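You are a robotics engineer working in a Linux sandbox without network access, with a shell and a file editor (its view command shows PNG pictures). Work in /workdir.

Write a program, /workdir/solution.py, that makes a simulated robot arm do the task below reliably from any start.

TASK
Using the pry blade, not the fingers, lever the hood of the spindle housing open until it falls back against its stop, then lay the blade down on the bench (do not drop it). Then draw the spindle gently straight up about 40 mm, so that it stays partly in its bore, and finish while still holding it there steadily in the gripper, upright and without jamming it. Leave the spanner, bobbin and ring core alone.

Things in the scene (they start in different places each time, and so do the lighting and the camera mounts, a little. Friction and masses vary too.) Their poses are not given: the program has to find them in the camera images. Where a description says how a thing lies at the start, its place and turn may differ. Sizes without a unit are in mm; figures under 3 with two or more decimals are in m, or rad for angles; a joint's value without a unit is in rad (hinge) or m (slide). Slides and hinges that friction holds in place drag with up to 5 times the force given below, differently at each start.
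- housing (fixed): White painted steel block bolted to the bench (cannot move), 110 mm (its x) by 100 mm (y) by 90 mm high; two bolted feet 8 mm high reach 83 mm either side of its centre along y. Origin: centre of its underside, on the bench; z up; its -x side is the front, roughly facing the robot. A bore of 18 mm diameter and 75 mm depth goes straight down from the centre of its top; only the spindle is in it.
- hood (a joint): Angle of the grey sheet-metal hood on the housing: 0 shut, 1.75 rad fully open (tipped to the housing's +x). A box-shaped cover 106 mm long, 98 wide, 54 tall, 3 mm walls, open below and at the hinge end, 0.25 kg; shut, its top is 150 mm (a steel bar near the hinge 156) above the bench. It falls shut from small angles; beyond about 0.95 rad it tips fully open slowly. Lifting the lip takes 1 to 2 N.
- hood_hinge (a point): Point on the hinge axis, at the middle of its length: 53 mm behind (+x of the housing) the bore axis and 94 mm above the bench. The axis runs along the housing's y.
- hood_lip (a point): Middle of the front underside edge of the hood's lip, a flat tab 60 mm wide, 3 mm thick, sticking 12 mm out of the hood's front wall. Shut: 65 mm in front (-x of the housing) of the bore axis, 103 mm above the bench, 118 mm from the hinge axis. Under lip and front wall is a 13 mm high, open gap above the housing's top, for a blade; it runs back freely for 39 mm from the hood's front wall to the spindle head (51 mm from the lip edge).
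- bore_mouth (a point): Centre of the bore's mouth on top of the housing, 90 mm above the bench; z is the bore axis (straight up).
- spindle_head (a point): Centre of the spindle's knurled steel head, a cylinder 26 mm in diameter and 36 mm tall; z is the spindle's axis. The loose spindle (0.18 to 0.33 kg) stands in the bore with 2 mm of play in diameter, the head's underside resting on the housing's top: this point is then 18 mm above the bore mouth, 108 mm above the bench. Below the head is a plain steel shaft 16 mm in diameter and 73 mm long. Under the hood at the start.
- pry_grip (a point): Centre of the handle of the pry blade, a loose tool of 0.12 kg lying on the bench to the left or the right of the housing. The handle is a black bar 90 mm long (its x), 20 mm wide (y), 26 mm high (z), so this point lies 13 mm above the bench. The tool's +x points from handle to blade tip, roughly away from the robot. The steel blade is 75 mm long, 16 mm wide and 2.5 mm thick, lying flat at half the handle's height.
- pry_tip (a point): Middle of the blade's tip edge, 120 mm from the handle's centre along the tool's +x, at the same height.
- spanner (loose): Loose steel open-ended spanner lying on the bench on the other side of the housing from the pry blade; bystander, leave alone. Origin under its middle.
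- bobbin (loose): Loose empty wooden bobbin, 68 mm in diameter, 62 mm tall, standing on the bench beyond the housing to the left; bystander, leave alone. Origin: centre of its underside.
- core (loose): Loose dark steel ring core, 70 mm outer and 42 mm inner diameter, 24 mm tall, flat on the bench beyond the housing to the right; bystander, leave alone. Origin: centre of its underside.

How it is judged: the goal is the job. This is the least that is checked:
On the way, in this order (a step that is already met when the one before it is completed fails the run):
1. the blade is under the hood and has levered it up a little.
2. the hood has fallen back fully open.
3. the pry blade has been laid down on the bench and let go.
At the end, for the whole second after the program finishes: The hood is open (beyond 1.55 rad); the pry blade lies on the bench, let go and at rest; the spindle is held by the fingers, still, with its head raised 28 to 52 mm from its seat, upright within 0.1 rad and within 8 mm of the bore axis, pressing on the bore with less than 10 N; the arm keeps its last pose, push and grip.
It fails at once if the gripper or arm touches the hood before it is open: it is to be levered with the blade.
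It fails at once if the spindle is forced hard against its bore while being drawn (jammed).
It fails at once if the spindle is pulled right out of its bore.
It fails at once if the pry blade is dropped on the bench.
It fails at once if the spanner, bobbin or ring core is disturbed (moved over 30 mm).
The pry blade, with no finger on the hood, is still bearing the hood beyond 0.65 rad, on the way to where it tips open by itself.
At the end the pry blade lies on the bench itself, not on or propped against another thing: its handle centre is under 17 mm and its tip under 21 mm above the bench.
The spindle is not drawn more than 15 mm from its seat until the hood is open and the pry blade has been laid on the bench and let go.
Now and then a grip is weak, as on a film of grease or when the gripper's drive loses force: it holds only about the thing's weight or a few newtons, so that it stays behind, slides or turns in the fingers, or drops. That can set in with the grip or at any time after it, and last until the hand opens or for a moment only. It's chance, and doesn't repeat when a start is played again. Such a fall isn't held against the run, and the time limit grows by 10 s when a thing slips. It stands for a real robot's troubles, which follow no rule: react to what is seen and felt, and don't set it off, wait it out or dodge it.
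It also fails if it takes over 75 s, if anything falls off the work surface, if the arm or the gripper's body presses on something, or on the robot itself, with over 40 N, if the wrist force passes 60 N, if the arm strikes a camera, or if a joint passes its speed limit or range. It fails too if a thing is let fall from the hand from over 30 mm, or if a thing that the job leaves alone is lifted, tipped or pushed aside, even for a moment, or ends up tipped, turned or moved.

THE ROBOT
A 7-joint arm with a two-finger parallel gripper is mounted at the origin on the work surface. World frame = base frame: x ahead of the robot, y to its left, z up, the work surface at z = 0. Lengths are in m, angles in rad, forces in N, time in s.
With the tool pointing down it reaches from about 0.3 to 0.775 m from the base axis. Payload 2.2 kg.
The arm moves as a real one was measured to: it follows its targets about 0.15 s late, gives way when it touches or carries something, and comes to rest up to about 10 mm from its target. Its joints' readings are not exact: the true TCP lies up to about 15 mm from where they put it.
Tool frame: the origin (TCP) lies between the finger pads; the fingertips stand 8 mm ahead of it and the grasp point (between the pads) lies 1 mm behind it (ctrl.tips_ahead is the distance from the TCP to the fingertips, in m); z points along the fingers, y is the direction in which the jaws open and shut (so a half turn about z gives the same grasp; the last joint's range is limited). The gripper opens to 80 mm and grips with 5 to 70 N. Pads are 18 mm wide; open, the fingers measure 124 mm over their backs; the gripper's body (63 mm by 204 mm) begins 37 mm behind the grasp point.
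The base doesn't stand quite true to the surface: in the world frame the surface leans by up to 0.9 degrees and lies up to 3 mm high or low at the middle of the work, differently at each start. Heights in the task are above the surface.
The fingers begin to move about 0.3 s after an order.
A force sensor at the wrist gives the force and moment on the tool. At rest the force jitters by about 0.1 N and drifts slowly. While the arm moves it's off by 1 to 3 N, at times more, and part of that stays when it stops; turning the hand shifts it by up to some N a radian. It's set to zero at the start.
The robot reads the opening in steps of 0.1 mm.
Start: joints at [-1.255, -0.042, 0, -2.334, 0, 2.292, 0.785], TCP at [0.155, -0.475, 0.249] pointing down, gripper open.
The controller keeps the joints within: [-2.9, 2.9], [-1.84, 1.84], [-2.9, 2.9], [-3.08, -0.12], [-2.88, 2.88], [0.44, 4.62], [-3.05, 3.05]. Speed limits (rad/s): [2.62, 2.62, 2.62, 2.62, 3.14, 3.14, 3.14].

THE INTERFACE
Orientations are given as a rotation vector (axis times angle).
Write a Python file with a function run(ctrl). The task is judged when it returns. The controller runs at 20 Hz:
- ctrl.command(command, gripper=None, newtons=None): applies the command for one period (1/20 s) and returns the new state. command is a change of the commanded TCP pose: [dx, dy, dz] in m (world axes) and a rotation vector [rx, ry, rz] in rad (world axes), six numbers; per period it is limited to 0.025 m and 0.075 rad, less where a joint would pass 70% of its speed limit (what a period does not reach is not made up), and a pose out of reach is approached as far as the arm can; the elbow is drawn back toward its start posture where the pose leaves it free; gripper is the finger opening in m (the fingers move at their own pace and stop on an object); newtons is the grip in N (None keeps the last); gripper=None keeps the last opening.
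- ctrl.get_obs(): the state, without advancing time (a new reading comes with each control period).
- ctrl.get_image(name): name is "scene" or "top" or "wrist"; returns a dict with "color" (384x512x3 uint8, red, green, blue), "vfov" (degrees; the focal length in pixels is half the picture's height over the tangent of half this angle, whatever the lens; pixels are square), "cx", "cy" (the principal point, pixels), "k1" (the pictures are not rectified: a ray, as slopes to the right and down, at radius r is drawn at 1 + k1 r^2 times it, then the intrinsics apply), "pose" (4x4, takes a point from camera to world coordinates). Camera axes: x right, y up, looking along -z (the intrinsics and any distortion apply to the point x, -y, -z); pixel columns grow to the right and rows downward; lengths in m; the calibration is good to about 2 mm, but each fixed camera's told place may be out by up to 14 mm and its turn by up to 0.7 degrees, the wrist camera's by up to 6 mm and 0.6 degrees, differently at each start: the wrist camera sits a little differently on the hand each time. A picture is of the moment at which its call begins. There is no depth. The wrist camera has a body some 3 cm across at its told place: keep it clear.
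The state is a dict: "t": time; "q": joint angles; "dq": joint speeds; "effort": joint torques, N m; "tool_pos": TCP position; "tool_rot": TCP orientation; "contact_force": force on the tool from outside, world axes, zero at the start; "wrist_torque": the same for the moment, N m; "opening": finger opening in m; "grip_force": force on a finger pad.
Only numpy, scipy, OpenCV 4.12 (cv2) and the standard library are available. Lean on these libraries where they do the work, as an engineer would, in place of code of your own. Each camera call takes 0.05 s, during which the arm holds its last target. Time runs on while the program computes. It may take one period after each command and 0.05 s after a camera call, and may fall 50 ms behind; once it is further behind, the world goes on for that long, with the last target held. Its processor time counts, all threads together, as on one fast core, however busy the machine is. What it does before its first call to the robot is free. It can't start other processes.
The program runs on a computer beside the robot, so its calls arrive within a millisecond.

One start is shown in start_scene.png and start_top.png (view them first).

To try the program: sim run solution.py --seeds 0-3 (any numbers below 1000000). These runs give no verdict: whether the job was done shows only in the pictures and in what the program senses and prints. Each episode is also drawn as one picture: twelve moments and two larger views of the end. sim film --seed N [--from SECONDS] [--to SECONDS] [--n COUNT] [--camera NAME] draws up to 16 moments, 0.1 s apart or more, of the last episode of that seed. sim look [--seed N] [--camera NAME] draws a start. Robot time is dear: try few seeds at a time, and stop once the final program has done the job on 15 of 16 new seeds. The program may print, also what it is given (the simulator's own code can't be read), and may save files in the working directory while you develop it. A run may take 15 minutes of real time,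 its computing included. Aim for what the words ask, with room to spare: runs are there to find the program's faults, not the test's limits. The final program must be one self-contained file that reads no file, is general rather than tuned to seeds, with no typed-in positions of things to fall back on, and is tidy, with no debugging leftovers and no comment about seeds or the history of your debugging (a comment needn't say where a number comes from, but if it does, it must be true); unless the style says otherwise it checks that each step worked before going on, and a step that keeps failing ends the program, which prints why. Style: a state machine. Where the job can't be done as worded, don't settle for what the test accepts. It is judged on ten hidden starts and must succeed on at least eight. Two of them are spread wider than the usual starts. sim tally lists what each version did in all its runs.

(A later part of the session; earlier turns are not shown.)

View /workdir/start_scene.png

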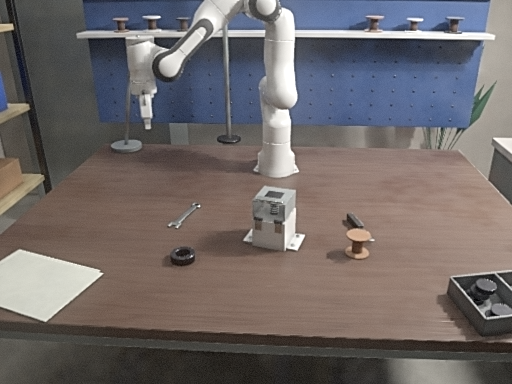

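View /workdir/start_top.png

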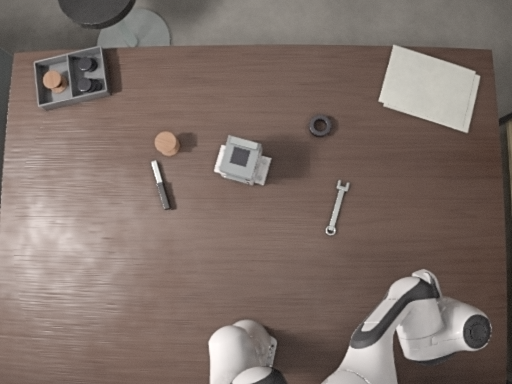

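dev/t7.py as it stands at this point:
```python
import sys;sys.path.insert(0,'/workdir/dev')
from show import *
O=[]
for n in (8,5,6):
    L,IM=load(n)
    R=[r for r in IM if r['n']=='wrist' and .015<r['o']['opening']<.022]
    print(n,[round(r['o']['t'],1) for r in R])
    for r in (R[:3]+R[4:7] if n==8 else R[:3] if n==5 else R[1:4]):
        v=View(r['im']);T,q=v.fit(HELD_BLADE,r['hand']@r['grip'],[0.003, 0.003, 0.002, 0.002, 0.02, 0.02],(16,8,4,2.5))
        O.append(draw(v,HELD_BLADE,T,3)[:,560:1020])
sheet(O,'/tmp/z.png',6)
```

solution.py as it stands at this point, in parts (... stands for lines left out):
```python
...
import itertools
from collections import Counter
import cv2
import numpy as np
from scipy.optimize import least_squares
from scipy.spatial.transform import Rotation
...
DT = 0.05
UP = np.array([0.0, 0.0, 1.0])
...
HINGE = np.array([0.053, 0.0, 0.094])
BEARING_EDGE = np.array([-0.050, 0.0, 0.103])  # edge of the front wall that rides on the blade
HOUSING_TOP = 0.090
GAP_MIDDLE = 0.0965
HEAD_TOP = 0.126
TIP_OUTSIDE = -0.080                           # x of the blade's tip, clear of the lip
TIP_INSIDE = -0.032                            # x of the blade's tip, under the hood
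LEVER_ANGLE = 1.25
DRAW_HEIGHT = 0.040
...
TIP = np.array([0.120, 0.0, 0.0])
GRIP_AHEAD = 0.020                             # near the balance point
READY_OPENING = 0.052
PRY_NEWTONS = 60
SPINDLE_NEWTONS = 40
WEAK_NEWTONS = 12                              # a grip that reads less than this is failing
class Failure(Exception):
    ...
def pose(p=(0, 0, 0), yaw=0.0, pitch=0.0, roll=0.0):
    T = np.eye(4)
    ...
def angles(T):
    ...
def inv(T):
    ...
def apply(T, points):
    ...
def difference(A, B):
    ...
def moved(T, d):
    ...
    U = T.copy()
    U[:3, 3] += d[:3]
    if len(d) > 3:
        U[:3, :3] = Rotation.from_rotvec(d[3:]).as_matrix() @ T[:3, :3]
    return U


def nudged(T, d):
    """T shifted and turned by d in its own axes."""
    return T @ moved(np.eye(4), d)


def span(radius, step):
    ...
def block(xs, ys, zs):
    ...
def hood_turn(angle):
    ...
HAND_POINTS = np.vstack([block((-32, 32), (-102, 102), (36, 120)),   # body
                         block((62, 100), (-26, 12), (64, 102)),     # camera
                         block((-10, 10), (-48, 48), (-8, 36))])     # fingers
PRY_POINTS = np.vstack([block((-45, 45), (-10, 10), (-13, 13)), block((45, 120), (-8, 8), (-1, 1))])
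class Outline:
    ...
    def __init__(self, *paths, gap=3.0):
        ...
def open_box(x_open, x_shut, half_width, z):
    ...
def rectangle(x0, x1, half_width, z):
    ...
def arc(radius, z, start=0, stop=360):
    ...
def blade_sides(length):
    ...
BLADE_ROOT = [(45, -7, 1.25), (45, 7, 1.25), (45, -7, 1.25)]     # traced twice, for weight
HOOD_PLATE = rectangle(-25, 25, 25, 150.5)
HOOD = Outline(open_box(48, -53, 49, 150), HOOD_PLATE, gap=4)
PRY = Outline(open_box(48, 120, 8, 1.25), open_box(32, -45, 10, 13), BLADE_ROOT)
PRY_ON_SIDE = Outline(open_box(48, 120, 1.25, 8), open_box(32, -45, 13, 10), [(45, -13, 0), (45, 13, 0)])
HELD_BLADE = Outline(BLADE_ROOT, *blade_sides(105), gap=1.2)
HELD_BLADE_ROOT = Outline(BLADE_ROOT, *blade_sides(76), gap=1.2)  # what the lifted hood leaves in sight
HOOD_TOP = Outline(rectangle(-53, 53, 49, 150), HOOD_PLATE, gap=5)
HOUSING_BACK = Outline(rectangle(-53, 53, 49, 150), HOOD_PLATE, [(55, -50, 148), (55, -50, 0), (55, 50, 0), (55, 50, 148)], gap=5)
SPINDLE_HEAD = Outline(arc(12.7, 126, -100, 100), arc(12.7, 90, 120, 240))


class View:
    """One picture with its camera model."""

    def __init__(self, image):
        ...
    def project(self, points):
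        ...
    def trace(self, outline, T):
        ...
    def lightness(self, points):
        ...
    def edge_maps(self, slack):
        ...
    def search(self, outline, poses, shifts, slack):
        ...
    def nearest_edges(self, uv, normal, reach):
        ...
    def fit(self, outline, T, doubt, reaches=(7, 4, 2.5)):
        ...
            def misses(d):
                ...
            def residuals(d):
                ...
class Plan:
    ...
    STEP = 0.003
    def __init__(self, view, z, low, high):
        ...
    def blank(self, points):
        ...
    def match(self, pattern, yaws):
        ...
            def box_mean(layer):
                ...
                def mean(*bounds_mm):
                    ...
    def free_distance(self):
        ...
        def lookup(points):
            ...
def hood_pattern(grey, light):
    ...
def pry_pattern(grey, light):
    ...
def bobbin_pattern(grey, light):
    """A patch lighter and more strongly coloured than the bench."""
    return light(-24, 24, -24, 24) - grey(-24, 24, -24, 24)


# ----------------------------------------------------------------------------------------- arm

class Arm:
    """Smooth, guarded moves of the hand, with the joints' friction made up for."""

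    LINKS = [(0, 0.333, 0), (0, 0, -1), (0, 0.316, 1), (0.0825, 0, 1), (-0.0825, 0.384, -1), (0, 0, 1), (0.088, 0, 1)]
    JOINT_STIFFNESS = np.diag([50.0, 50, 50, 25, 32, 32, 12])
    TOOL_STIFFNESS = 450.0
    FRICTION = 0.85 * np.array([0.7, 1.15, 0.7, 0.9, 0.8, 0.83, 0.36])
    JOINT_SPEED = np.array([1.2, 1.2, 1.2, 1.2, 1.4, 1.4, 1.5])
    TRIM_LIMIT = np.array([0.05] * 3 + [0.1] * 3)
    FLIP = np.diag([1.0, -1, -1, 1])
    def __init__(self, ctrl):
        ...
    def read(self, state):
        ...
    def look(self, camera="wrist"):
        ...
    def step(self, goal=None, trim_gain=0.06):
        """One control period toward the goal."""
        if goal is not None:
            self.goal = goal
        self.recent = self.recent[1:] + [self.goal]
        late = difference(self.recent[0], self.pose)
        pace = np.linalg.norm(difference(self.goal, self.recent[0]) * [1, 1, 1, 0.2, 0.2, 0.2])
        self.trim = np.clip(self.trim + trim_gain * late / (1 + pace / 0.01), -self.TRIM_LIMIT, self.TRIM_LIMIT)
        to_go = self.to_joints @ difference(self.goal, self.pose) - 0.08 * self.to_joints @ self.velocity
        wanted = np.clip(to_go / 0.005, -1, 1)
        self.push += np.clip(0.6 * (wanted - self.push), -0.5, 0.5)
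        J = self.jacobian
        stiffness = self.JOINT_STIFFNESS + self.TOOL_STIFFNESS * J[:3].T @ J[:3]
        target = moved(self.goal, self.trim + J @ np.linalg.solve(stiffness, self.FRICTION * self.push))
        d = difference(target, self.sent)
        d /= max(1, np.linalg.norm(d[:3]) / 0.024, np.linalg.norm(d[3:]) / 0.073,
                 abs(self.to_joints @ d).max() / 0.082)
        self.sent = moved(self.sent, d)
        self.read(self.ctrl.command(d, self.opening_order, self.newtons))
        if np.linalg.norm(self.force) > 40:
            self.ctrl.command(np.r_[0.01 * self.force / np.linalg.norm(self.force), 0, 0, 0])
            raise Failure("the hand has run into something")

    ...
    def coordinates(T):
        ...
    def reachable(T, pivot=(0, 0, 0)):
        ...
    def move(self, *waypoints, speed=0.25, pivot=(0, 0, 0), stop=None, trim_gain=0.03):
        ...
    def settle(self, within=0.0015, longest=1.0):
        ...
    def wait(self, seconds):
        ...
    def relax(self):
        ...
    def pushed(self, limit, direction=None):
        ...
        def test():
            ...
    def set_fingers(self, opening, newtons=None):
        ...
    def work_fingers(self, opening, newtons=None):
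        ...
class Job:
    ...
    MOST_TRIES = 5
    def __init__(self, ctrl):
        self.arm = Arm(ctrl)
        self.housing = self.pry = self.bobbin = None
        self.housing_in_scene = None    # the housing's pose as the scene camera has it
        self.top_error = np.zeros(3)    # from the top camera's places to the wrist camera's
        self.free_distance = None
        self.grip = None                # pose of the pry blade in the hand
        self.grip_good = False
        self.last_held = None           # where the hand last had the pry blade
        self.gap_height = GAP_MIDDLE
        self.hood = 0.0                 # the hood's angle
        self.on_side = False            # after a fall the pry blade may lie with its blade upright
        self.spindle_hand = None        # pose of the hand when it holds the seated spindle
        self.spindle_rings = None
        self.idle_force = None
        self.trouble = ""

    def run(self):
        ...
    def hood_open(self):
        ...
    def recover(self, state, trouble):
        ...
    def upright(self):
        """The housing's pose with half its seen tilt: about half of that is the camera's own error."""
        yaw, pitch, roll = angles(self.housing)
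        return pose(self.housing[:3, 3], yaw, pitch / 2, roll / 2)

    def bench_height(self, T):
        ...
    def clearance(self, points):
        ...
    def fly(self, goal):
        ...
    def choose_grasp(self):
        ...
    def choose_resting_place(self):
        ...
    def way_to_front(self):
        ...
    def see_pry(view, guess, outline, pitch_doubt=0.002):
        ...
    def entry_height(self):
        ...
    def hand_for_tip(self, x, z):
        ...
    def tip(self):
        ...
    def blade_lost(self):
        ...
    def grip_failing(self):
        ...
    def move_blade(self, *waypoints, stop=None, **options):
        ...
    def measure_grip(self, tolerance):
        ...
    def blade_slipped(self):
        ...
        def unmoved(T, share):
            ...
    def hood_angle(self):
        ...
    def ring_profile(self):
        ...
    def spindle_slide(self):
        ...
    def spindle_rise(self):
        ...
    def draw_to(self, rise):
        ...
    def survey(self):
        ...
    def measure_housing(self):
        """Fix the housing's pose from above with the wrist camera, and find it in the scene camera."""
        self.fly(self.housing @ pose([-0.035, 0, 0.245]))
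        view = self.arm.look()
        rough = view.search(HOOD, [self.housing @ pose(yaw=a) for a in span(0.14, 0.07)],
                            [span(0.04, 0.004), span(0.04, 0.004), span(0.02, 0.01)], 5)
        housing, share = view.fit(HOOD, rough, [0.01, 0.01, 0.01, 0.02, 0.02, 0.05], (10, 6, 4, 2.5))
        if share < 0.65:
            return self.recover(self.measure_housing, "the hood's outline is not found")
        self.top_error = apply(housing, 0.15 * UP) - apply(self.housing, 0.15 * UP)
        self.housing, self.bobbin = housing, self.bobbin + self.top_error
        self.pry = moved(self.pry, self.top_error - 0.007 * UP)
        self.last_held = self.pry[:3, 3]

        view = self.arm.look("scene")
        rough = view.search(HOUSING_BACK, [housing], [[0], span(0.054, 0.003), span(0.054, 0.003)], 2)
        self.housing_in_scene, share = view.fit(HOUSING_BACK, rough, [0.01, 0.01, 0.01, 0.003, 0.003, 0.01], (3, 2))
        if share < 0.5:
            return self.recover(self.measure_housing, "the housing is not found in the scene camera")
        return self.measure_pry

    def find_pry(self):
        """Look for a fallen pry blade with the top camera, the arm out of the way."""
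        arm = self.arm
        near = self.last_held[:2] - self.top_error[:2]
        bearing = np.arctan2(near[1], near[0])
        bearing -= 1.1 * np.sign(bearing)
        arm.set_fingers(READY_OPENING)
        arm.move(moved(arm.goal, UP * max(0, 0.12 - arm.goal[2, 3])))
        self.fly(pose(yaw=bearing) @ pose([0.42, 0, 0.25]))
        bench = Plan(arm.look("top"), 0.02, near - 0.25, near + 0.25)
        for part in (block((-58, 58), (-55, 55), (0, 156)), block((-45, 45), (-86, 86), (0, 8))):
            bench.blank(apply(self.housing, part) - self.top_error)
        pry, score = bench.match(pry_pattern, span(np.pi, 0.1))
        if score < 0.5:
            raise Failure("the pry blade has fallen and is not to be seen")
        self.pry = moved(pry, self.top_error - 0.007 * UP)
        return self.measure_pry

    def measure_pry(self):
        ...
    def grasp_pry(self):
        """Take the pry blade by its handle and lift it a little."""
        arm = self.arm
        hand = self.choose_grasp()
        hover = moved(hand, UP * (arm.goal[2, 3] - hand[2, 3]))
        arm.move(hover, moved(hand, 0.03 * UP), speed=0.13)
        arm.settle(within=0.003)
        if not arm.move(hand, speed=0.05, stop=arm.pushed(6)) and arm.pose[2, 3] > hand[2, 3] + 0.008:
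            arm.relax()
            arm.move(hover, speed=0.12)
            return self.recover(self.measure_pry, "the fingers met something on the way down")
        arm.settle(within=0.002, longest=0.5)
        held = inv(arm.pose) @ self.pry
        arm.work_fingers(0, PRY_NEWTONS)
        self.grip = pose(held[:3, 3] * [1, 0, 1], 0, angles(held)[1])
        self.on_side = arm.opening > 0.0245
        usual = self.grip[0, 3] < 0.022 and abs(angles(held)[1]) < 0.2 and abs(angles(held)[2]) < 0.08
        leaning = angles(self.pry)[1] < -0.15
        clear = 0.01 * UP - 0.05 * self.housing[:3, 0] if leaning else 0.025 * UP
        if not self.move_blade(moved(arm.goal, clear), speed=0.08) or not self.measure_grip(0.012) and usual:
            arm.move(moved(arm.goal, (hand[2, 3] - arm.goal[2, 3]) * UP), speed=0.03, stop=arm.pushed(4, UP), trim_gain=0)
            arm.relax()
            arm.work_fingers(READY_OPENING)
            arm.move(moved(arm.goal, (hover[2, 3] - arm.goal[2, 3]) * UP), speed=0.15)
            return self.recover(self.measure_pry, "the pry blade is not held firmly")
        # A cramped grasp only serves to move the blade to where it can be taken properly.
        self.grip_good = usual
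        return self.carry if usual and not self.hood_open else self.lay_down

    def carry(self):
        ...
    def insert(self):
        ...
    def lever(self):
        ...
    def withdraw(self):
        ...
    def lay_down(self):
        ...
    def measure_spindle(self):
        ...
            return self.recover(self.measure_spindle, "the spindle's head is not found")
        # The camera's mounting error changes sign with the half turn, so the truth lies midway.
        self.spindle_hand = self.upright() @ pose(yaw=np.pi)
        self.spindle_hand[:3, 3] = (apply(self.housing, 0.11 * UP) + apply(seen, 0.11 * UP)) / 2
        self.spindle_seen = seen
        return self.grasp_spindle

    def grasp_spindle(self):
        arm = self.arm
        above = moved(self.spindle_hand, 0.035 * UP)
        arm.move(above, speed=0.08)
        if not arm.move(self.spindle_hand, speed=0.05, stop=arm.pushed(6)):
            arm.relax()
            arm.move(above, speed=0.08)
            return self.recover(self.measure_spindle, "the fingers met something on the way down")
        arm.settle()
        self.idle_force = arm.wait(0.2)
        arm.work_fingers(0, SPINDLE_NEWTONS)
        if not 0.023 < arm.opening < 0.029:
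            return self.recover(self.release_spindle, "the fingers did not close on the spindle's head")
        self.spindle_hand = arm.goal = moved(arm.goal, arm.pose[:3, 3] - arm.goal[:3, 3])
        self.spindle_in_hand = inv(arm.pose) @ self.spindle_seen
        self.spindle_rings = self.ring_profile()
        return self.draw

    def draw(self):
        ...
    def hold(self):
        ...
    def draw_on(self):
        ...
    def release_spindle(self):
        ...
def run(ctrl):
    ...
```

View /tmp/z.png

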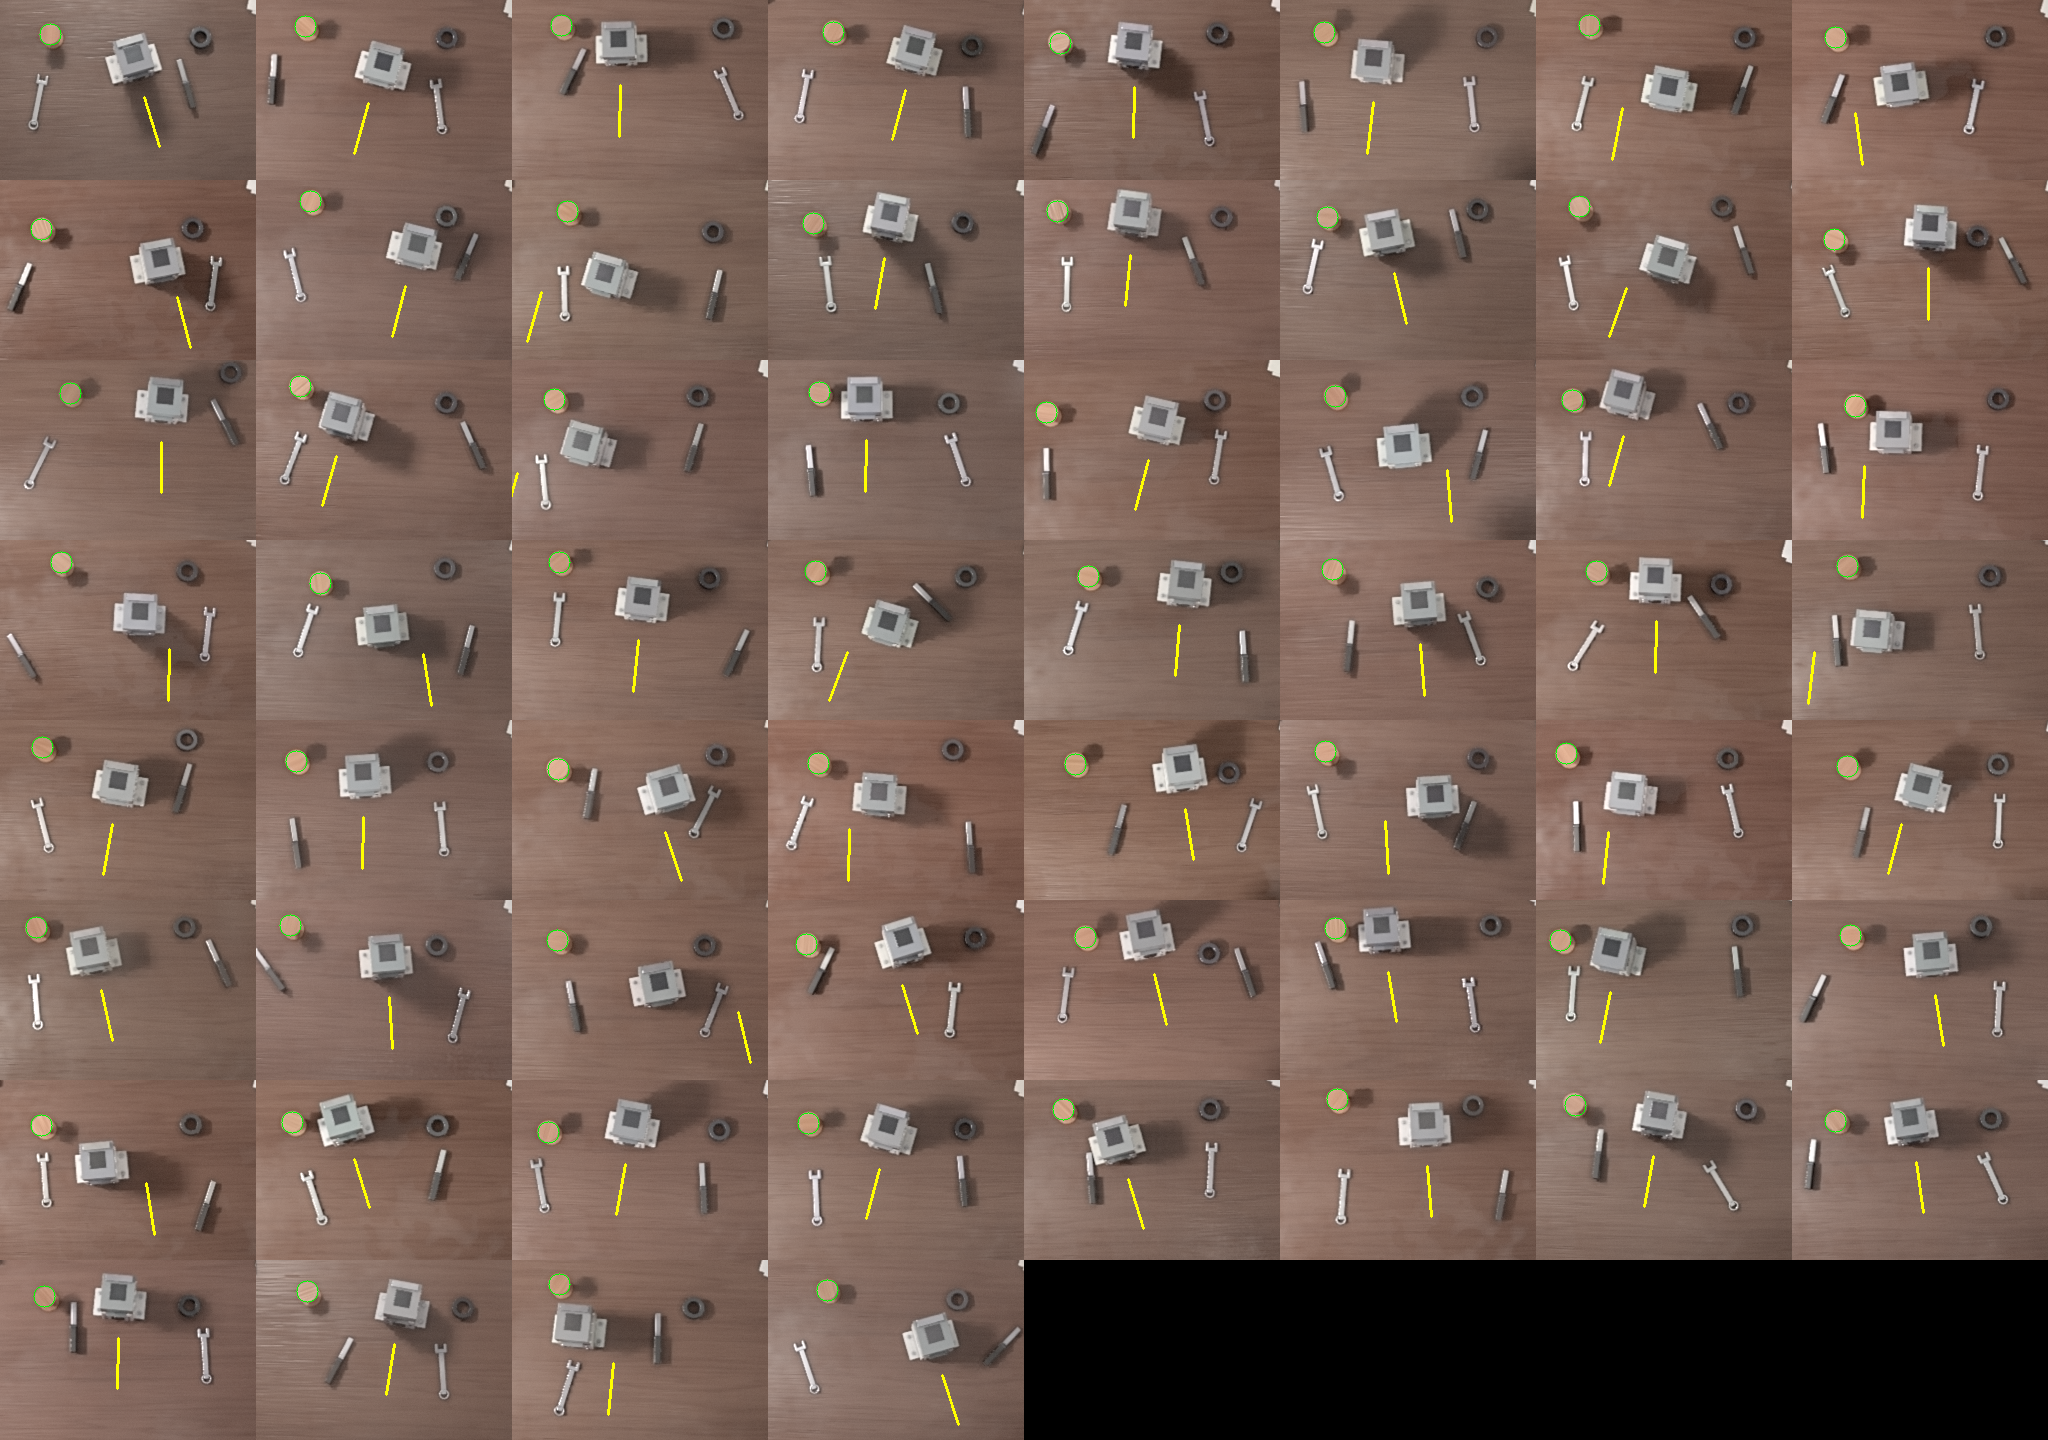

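```bash
cd /workdir; python3 - <<'E'
exec(open('dev/ed.py').read())
rep('''HOUSING_BACK = Outline(rectangle(-53, 53, 49, 150), HOOD_PLATE, [(55''','''HOUSING_BACK = Outline(rectangle(-53, 53, 49, 150), HOOD_PLATE,
                       [(55''')
rep('''with half its seen tilt: about half of that is the camera's own error.''','''with its seen tilt halved, since that includes the camera's own error.''')
rep('''        self.top_error = apply(housing, 0.15 * UP) - apply(self.housing, 0.15 * UP)
        self.housing, self.bobbin = housing, self.bobbin + self.top_error
        self.pry = moved(self.pry, self.top_error - 0.007 * UP)
''','''        shift = apply(housing, 0.15 * UP) - apply(self.housing, 0.15 * UP)
        self.housing, self.pry, self.bobbin = housing, moved(self.pry, shift), self.bobbin + shift
        self.top_error += shift
''')
rep("moved(pry, self.top_error - 0.007 * UP)","moved(pry, self.top_error)")
rep('''        self.spindle_rings = None
        self.idle_force = None
''','''        self.spindle_seen = None        # the seated spindle as the wrist camera has it, in the housing's coordinates
        self.spindle_in_hand = None
        self.spindle_rings = None       # ring pattern of the head when it was gripped
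        self.idle_force = None          # wrist force with the hand empty at the spindle
''')
rep("# the seated spindle as the wrist camera has it, in the housing's coordinates","# pose of the housing that puts the head where the wrist camera saw it")
rep('''            arm.move(moved(arm.goal, (hand[2, 3] - arm.goal[2, 3]) * UP), speed=0.03, stop=arm.pushed(4, UP), trim_gain=0)
''','''            arm.move(at_height(arm.goal, hand[2, 3]), speed=0.03, stop=arm.pushed(4, UP), trim_gain=0)
''')
rep("moved(arm.goal, (hover[2, 3] - arm.goal[2, 3]) * UP)","at_height(arm.goal, hover[2, 3])")
rep("moved(hand, UP * (arm.goal[2, 3] - hand[2, 3]))","at_height(hand, arm.goal[2, 3])")
rep("moved(arm.goal, UP * max(0, 0.12 - arm.goal[2, 3]))","at_height(arm.goal, max(0.12, arm.goal[2, 3]))")
rep('''def nudged(''','''def at_height(T, z):
    return moved(T, (z - T[2, 3]) * UP)


def nudged(''')
rep('''    LINKS = [''','''    # Offset, length and twist (in quarter turns) of each link.
    LINKS = [''')
rep('''    JOINT_STIFFNESS = np''','''    # A rough model of the arm's springs and joint friction; the friction is made up for only in part.
    JOINT_STIFFNESS = np''')
rep('''        """One control period toward the goal."""''','''        """One control period toward the goal.

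        The target is the goal plus a slowly learnt trim, plus the offset that overcomes each
        joint's friction in the direction in which that joint has to turn."""''')
rep('''    def grasp_spindle(self):
''','''    def grasp_spindle(self):
        """Close the fingers on the spindle's head and let the hand centre itself on it."""
''')
rep('''        if not self.move_blade(moved(arm.goal, clear), speed=0.08) or not self.measure_grip(0.012) and usual:
''','''        lifted = self.move_blade(moved(arm.goal, clear), speed=0.08)
        if not (lifted and (self.measure_grip(0.012) or not usual)):
''')
save()
E
awk 'length>120{print FILENAME": "FNR}' solution.py; grep -n "DBG\|seed" solution.py; sim run solution.py --seeds 2000-2007 > dev/final1.txt; grep -v -E "^ +[0-9.]+ s  |printed" dev/final1.txt
```

```text
seed 2000: ran (36.7 s, 0.65 s of it while the program computed)
  peaks (forces smoothed over 0.04 s; joint_speed as a share of its limit): {'wrist_N': 5.96, 'joint_speed': 0.41}
             spindle held 41 mm up, with 1.0 N to the side
    Done: the hood is open, the pry blade is laid down and the spindle is held drawn.
seed 2001: ran (37.36 s, 0.76 s of it while the program computed)
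  peaks (forces smoothed over 0.04 s; joint_speed as a share of its limit): {'wrist_N': 6.0, 'joint_speed': 0.41}
             spindle held 41 mm up, with 0.7 N to the side
    Done: the hood is open, the pry blade is laid down and the spindle is held drawn.
seed 2002: ran (38.59 s, 0.74 s of it while the program computed)
  peaks (forces smoothed over 0.04 s; joint_speed as a share of its limit): {'wrist_N': 6.53, 'joint_speed': 0.46}
             spindle held 41 mm up, with 1.2 N to the side
    Done: the hood is open, the pry blade is laid down and the spindle is held drawn.
seed 2003: ran (39.88 s, 0.82 s of it while the program computed)
  peaks (forces smoothed over 0.04 s; joint_speed as a share of its limit): {'wrist_N': 12.36, 'joint_speed': 0.38}
             spindle held 41 mm up, with 0.8 N to the side
    Done: the hood is open, the pry blade is laid down and the spindle is held drawn.
seed 2004: ran (38.19 s, 0.54 s of it while the program computed)
  peaks (forces smoothed over 0.04 s; joint_speed as a share of its limit): {'wrist_N': 6.29, 'joint_speed': 0.41}
             spindle held 41 mm up, with 0.7 N to the side
    Done: the hood is open, the pry blade is laid down and the spindle is held drawn.
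seed 2005: ran (37.44 s, 0.34 s of it while the program computed)
  peaks (forces smoothed over 0.04 s; joint_speed as a share of its limit): {'wrist_N': 3.57, 'joint_speed': 0.47}
             spindle held 41 mm up, with 1.1 N to the side
    Done: the hood is open, the pry blade is laid down and the spindle is held drawn.
seed 2006: ran (37.94 s, 0.69 s of it while the program computed)
  peaks (forces smoothed over 0.04 s; joint_speed as a share of its limit): {'wrist_N': 4.21, 'joint_speed': 0.43}
             spindle held 41 mm up, with 1.3 N to the side
    Done: the hood is open, the pry blade is laid down and the spindle is held drawn.
seed 2007: ran (53.63 s, 0.43 s of it while the program computed)
  peaks (forces smoothed over 0.04 s; joint_speed as a share of its limit): {'wrist_N': 4.84, 'joint_speed': 0.4}
             the pry blade slipped in the fingers
             spindle held 41 mm up, with 0.7 N to the side
    Done: the hood is open, the pry blade is laid down and the spindle is held drawn.
seed 2000 drawn, picture: /workdir/pics/film_40_2000.png
seed 2001 drawn, picture: /workdir/pics/film_40_2001.png
seed 2002 drawn, picture: /workdir/pics/film_40_2002.png
seed 2003 drawn, picture: /workdir/pics/film_40_2003.png
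seed 2004 drawn, picture: /workdir/pics/film_40_2004.png
seed 2005 drawn, picture: /workdir/pics/film_40_2005.png
seed 2006 drawn, picture: /workdir/pics/film_40_2006.png
seed 2007 drawn, picture: /workdir/pics/film_40_2007.png
8 run
```

```bash
cd /workdir; sim run solution.py --seeds 2008-2015 > dev/final2.txt; grep -v -E "^ +[0-9.]+ s  |printed|picture" dev/final2.txt; grep -A22 "seed 2007: ran" dev/final1.txt; python3 -c "
import cv2,glob,numpy as np
F=sorted(glob.glob('pics/film_*_20[01][0-9].png'),key=lambda f:f[-8:])
I=[]
for f in F:
    a=cv2.imread(f);a=cv2.resize(np.hstack([a[450:675,900:],cv2.resize(a[675:],(600,225))]),None,fx=1.1,fy=1.1);cv2.putText(a,f[-8:-4],(5,240),0,.7,(0,255,255),2);I.append(a)
cv2.imwrite('/tmp/z.png',np.vstack([np.hstack(I[k:k+2]) for k in range(0,16,2)]))"
```

View /tmp/z.png

```text
seed 2008: ran (38.02 s, 0.67 s of it while the program computed)
  peaks (forces smoothed over 0.04 s; joint_speed as a share of its limit): {'wrist_N': 4.68, 'joint_speed': 0.46}
             spindle held 41 mm up, with 1.0 N to the side
    Done: the hood is open, the pry blade is laid down and the spindle is held drawn.
seed 2009: ran (54.03 s, 0.73 s of it while the program computed)
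  peaks (forces smoothed over 0.04 s; joint_speed as a share of its limit): {'wrist_N': 6.39, 'joint_speed': 0.33}
             the spindle slipped in the fingers
             the spindle slipped in the fingers
             spindle held 41 mm up, with 1.2 N to the side
    Done: the hood is open, the pry blade is laid down and the spindle is held drawn.
seed 2010: ran (41.27 s, 0.82 s of it while the program computed)
  peaks (forces smoothed over 0.04 s; joint_speed as a share of its limit): {'wrist_N': 4.27, 'joint_speed': 0.37}
             spindle held 41 mm up, with 1.4 N to the side
    Done: the hood is open, the pry blade is laid down and the spindle is held drawn.
seed 2011: ran (37.68 s, 0.88 s of it while the program computed)
  peaks (forces smoothed over 0.04 s; joint_speed as a share of its limit): {'wrist_N': 4.13, 'joint_speed': 0.47}
             spindle held 42 mm up, with 1.1 N to the side
    Done: the hood is open, the pry blade is laid down and the spindle is held drawn.
seed 2012: ran (36.87 s, 0.32 s of it while the program computed)
  peaks (forces smoothed over 0.04 s; joint_speed as a share of its limit): {'wrist_N': 5.88, 'joint_speed': 0.42}
             spindle held 41 mm up, with 0.7 N to the side
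    Done: the hood is open, the pry blade is laid down and the spindle is held drawn.
seed 2013: ran (36.13 s, 0.48 s of it while the program computed)
  peaks (forces smoothed over 0.04 s; joint_speed as a share of its limit): {'wrist_N': 6.39, 'joint_speed': 0.39}
             spindle held 41 mm up, with 0.2 N to the side
    Done: the hood is open, the pry blade is laid down and the spindle is held drawn.
seed 2014: ran (37.44 s, 0.29 s of it while the program computed)
  peaks (forces smoothed over 0.04 s; joint_speed as a share of its limit): {'wrist_N': 18.87, 'joint_speed': 0.42}
             spindle held 41 mm up, with 1.6 N to the side
    Done: the hood is open, the pry blade is laid down and the spindle is held drawn.
seed 2015: ran (37.08 s, 0.33 s of it while the program computed)
  peaks (forces smoothed over 0.04 s; joint_speed as a share of its limit): {'wrist_N': 5.34, 'joint_speed': 0.4}
             spindle held 41 mm up, with 0.6 N to the side
    Done: the hood is open, the pry blade is laid down and the spindle is held drawn.
8 run
seed 2007: ran (53.63 s, 0.43 s of it while the program computed)
  peaks (forces smoothed over 0.04 s; joint_speed as a share of its limit): {'wrist_N': 4.84, 'joint_speed': 0.4}
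  printed:
      0.0 s  survey
      0.0 s  measure_housing
      3.3 s  measure_pry
      5.3 s  grasp_pry
      9.1 s  carry
     12.4 s  insert
     15.1 s  lever
             the pry blade slipped in the fingers
     15.9 s  withdraw
     16.8 s  lay_down
     21.9 s  measure_pry
     22.7 s  grasp_pry
     26.5 s  carry
     28.2 s  insert
     31.0 s  lever
     35.4 s  withdraw
     36.9 s  lay_down
     42.3 s  measure_spindle
     46.3 s  grasp_spindle
     49.1 s  draw
```

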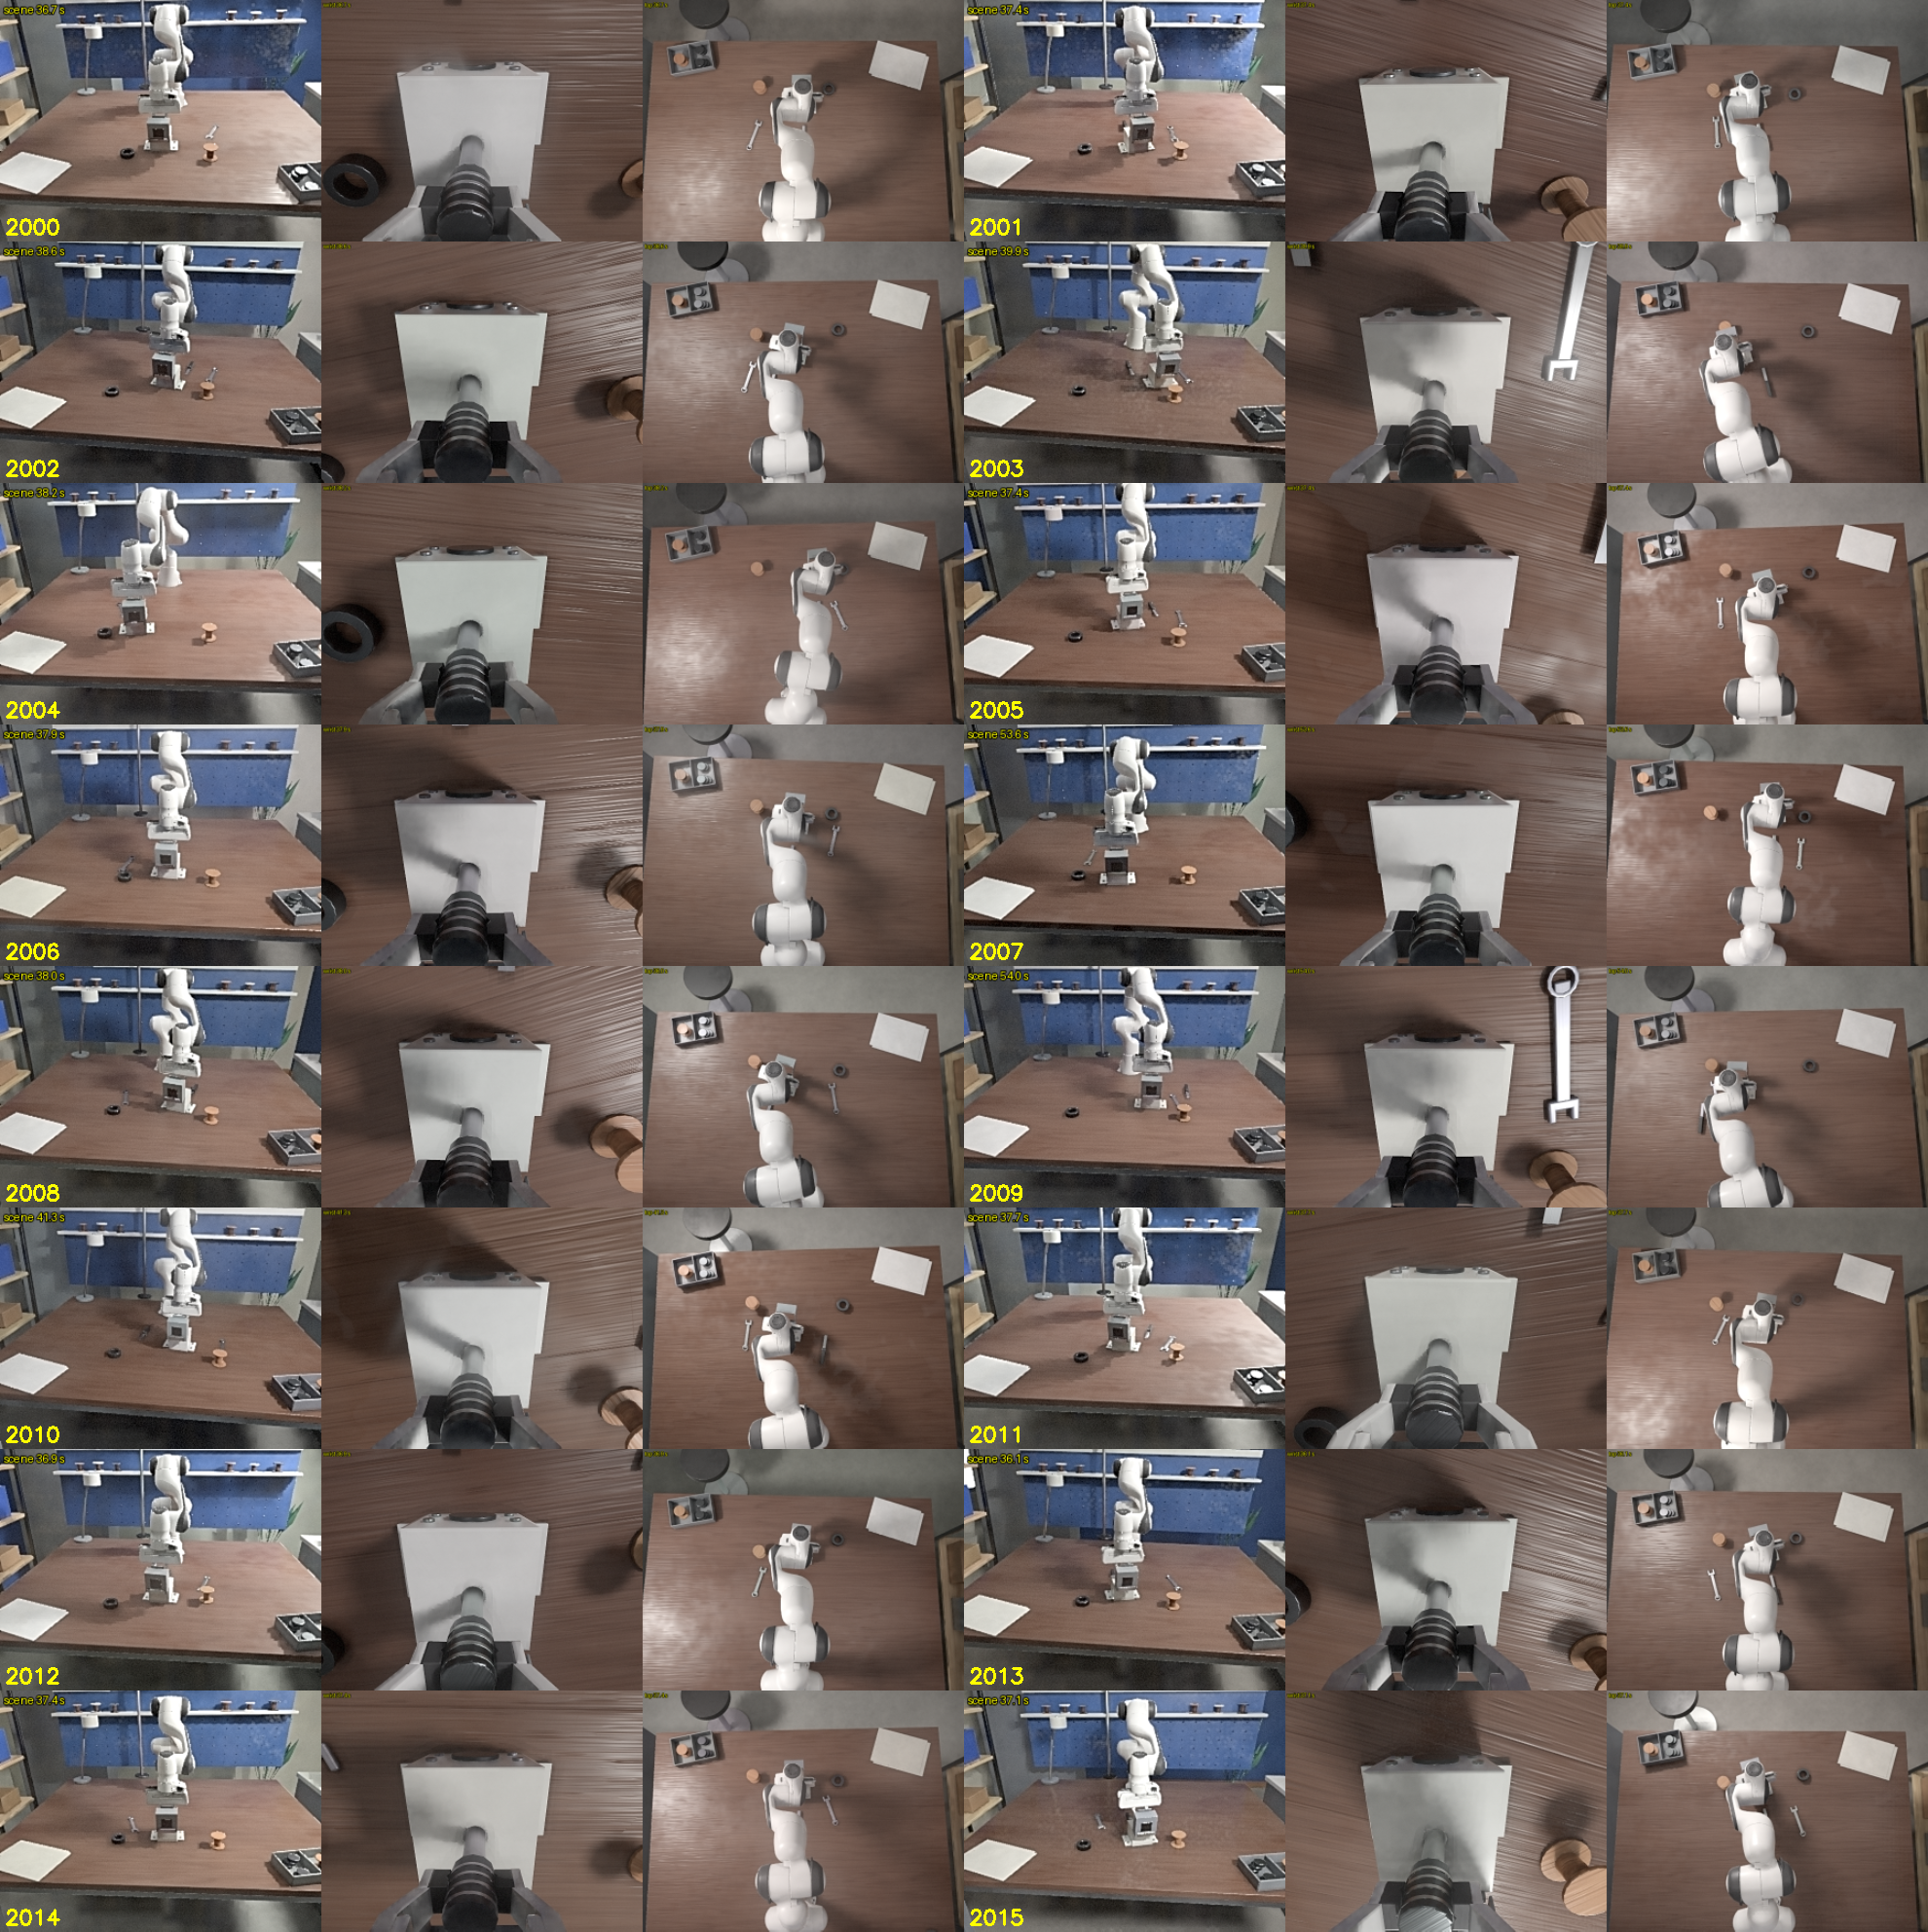

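```bash
cd /workdir; grep -A32 "seed 2009: ran" dev/final2.txt | tail -22; grep -A15 "seed 2014: ran" dev/final2.txt; sim film --seed 2009 --from 35 --to 50 --n 16 --camera wrist; sim film --seed 2007 --from 14.6 --to 21.5 --n 8 --camera wrist; sim film --seed 2014 --from 6.5 --to 34 --n 16 --camera wrist; sim tally solution.py | tail -8; python3 -c "
import cv2,glob,numpy as np
I=[cv2.imread(glob.glob(f'pics/part_*_{s}.png')[0]) for s in (2009,2007,2014)]
cv2.imwrite('/tmp/z.png',np.vstack(I))"
```

View /tmp/z.png

```text
     21.1 s  lay_down
     27.1 s  measure_spindle
     32.8 s  grasp_spindle
     35.7 s  draw
             the spindle slipped in the fingers
     36.5 s  release_spindle
     38.4 s  grasp_spindle
     41.1 s  draw
             the spindle slipped in the fingers
     43.4 s  release_spindle
     46.2 s  grasp_spindle
     49.5 s  draw
     51.8 s  hold
             spindle held 41 mm up, with 1.2 N to the side
    Done: the hood is open, the pry blade is laid down and the spindle is held drawn.
seed 2010: ran (41.27 s, 0.82 s of it while the program computed)
  peaks (forces smoothed over 0.04 s; joint_speed as a share of its limit): {'wrist_N': 4.27, 'joint_speed': 0.37}
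  printed:
      0.0 s  survey
      0.0 s  measure_housing
      3.9 s  measure_pry
      6.3 s  grasp_pry
seed 2014: ran (37.44 s, 0.29 s of it while the program computed)
  peaks (forces smoothed over 0.04 s; joint_speed as a share of its limit): {'wrist_N': 18.87, 'joint_speed': 0.42}
  printed:
      0.0 s  survey
      0.0 s  measure_housing
      3.2 s  measure_pry
      4.9 s  grasp_pry
      9.0 s  carry
     11.8 s  insert
     14.6 s  lever
     19.0 s  withdraw
     20.5 s  lay_down
     26.1 s  measure_spindle
     30.1 s  grasp_spindle
     32.9 s  draw
     35.2 s  hold
picture: /workdir/pics/part_3_2009.png
picture: /workdir/pics/part_4_2007.png
picture: /workdir/pics/part_5_2014.png
version 8, dev/rec.py: 4 runs, on seeds 110-113; peak wrist force 60 N, highest fall 89 mm, largest shift of a thing to be left alone 0 mm
version 9, dev/rec_110.py: 1 runs, on seeds 110; peak wrist force 14 N, highest fall 72 mm, largest shift of a thing to be left alone 0 mm
version 10, dev/rec_112.py: 1 runs, on seeds 112; peak wrist force 4 N, highest fall 52 mm, largest shift of a thing to be left alone 0 mm
version 11, dev/rec_113.py: 1 runs, on seeds 113; peak wrist force 5 N, highest fall 67 mm, largest shift of a thing to be left alone 0 mm
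version 12, dev/rec_105.py: 1 runs, on seeds 105; peak wrist force 6 N, highest fall 39 mm, largest shift of a thing to be left alone 0 mm
version 13, dev/rec_104.py: 1 runs, on seeds 104; peak wrist force 4 N, highest fall 14 mm, largest shift of a thing to be left alone 0 mm
version 14, dev/rec_104.py: 1 runs, on seeds 104; peak wrist force 8 N, highest fall 10 mm, largest shift of a thing to be left alone 0 mm
version 15, solution.py as it stands: 16 runs, on seeds 2000-2015; peak wrist force 19 N, highest fall 0 mm, largest shift of a thing to be left alone 0 mm
```

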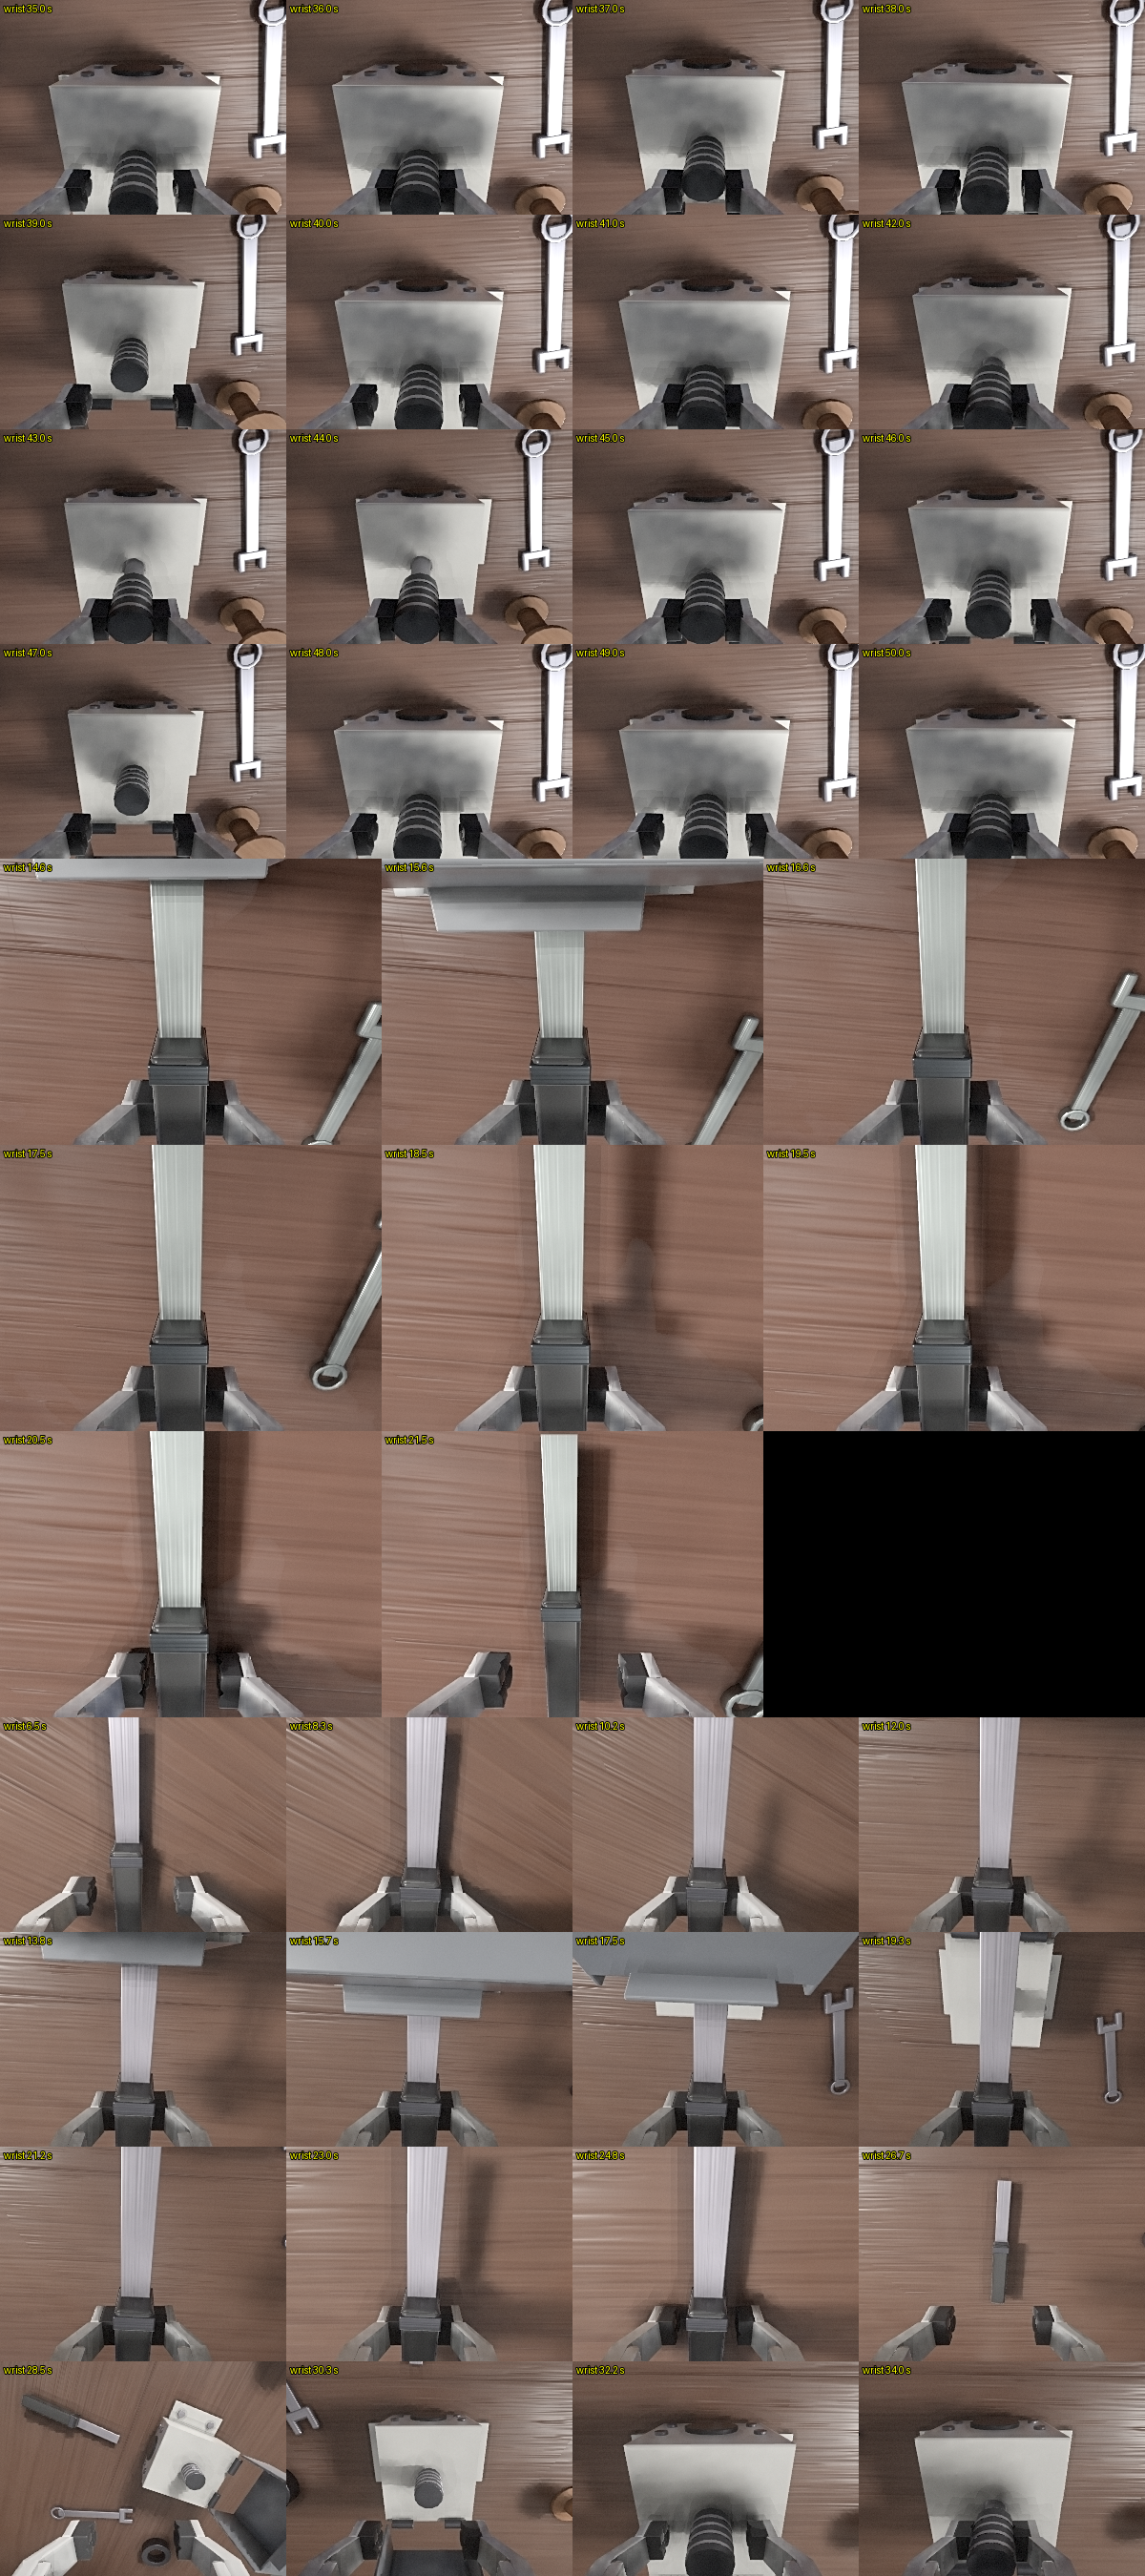

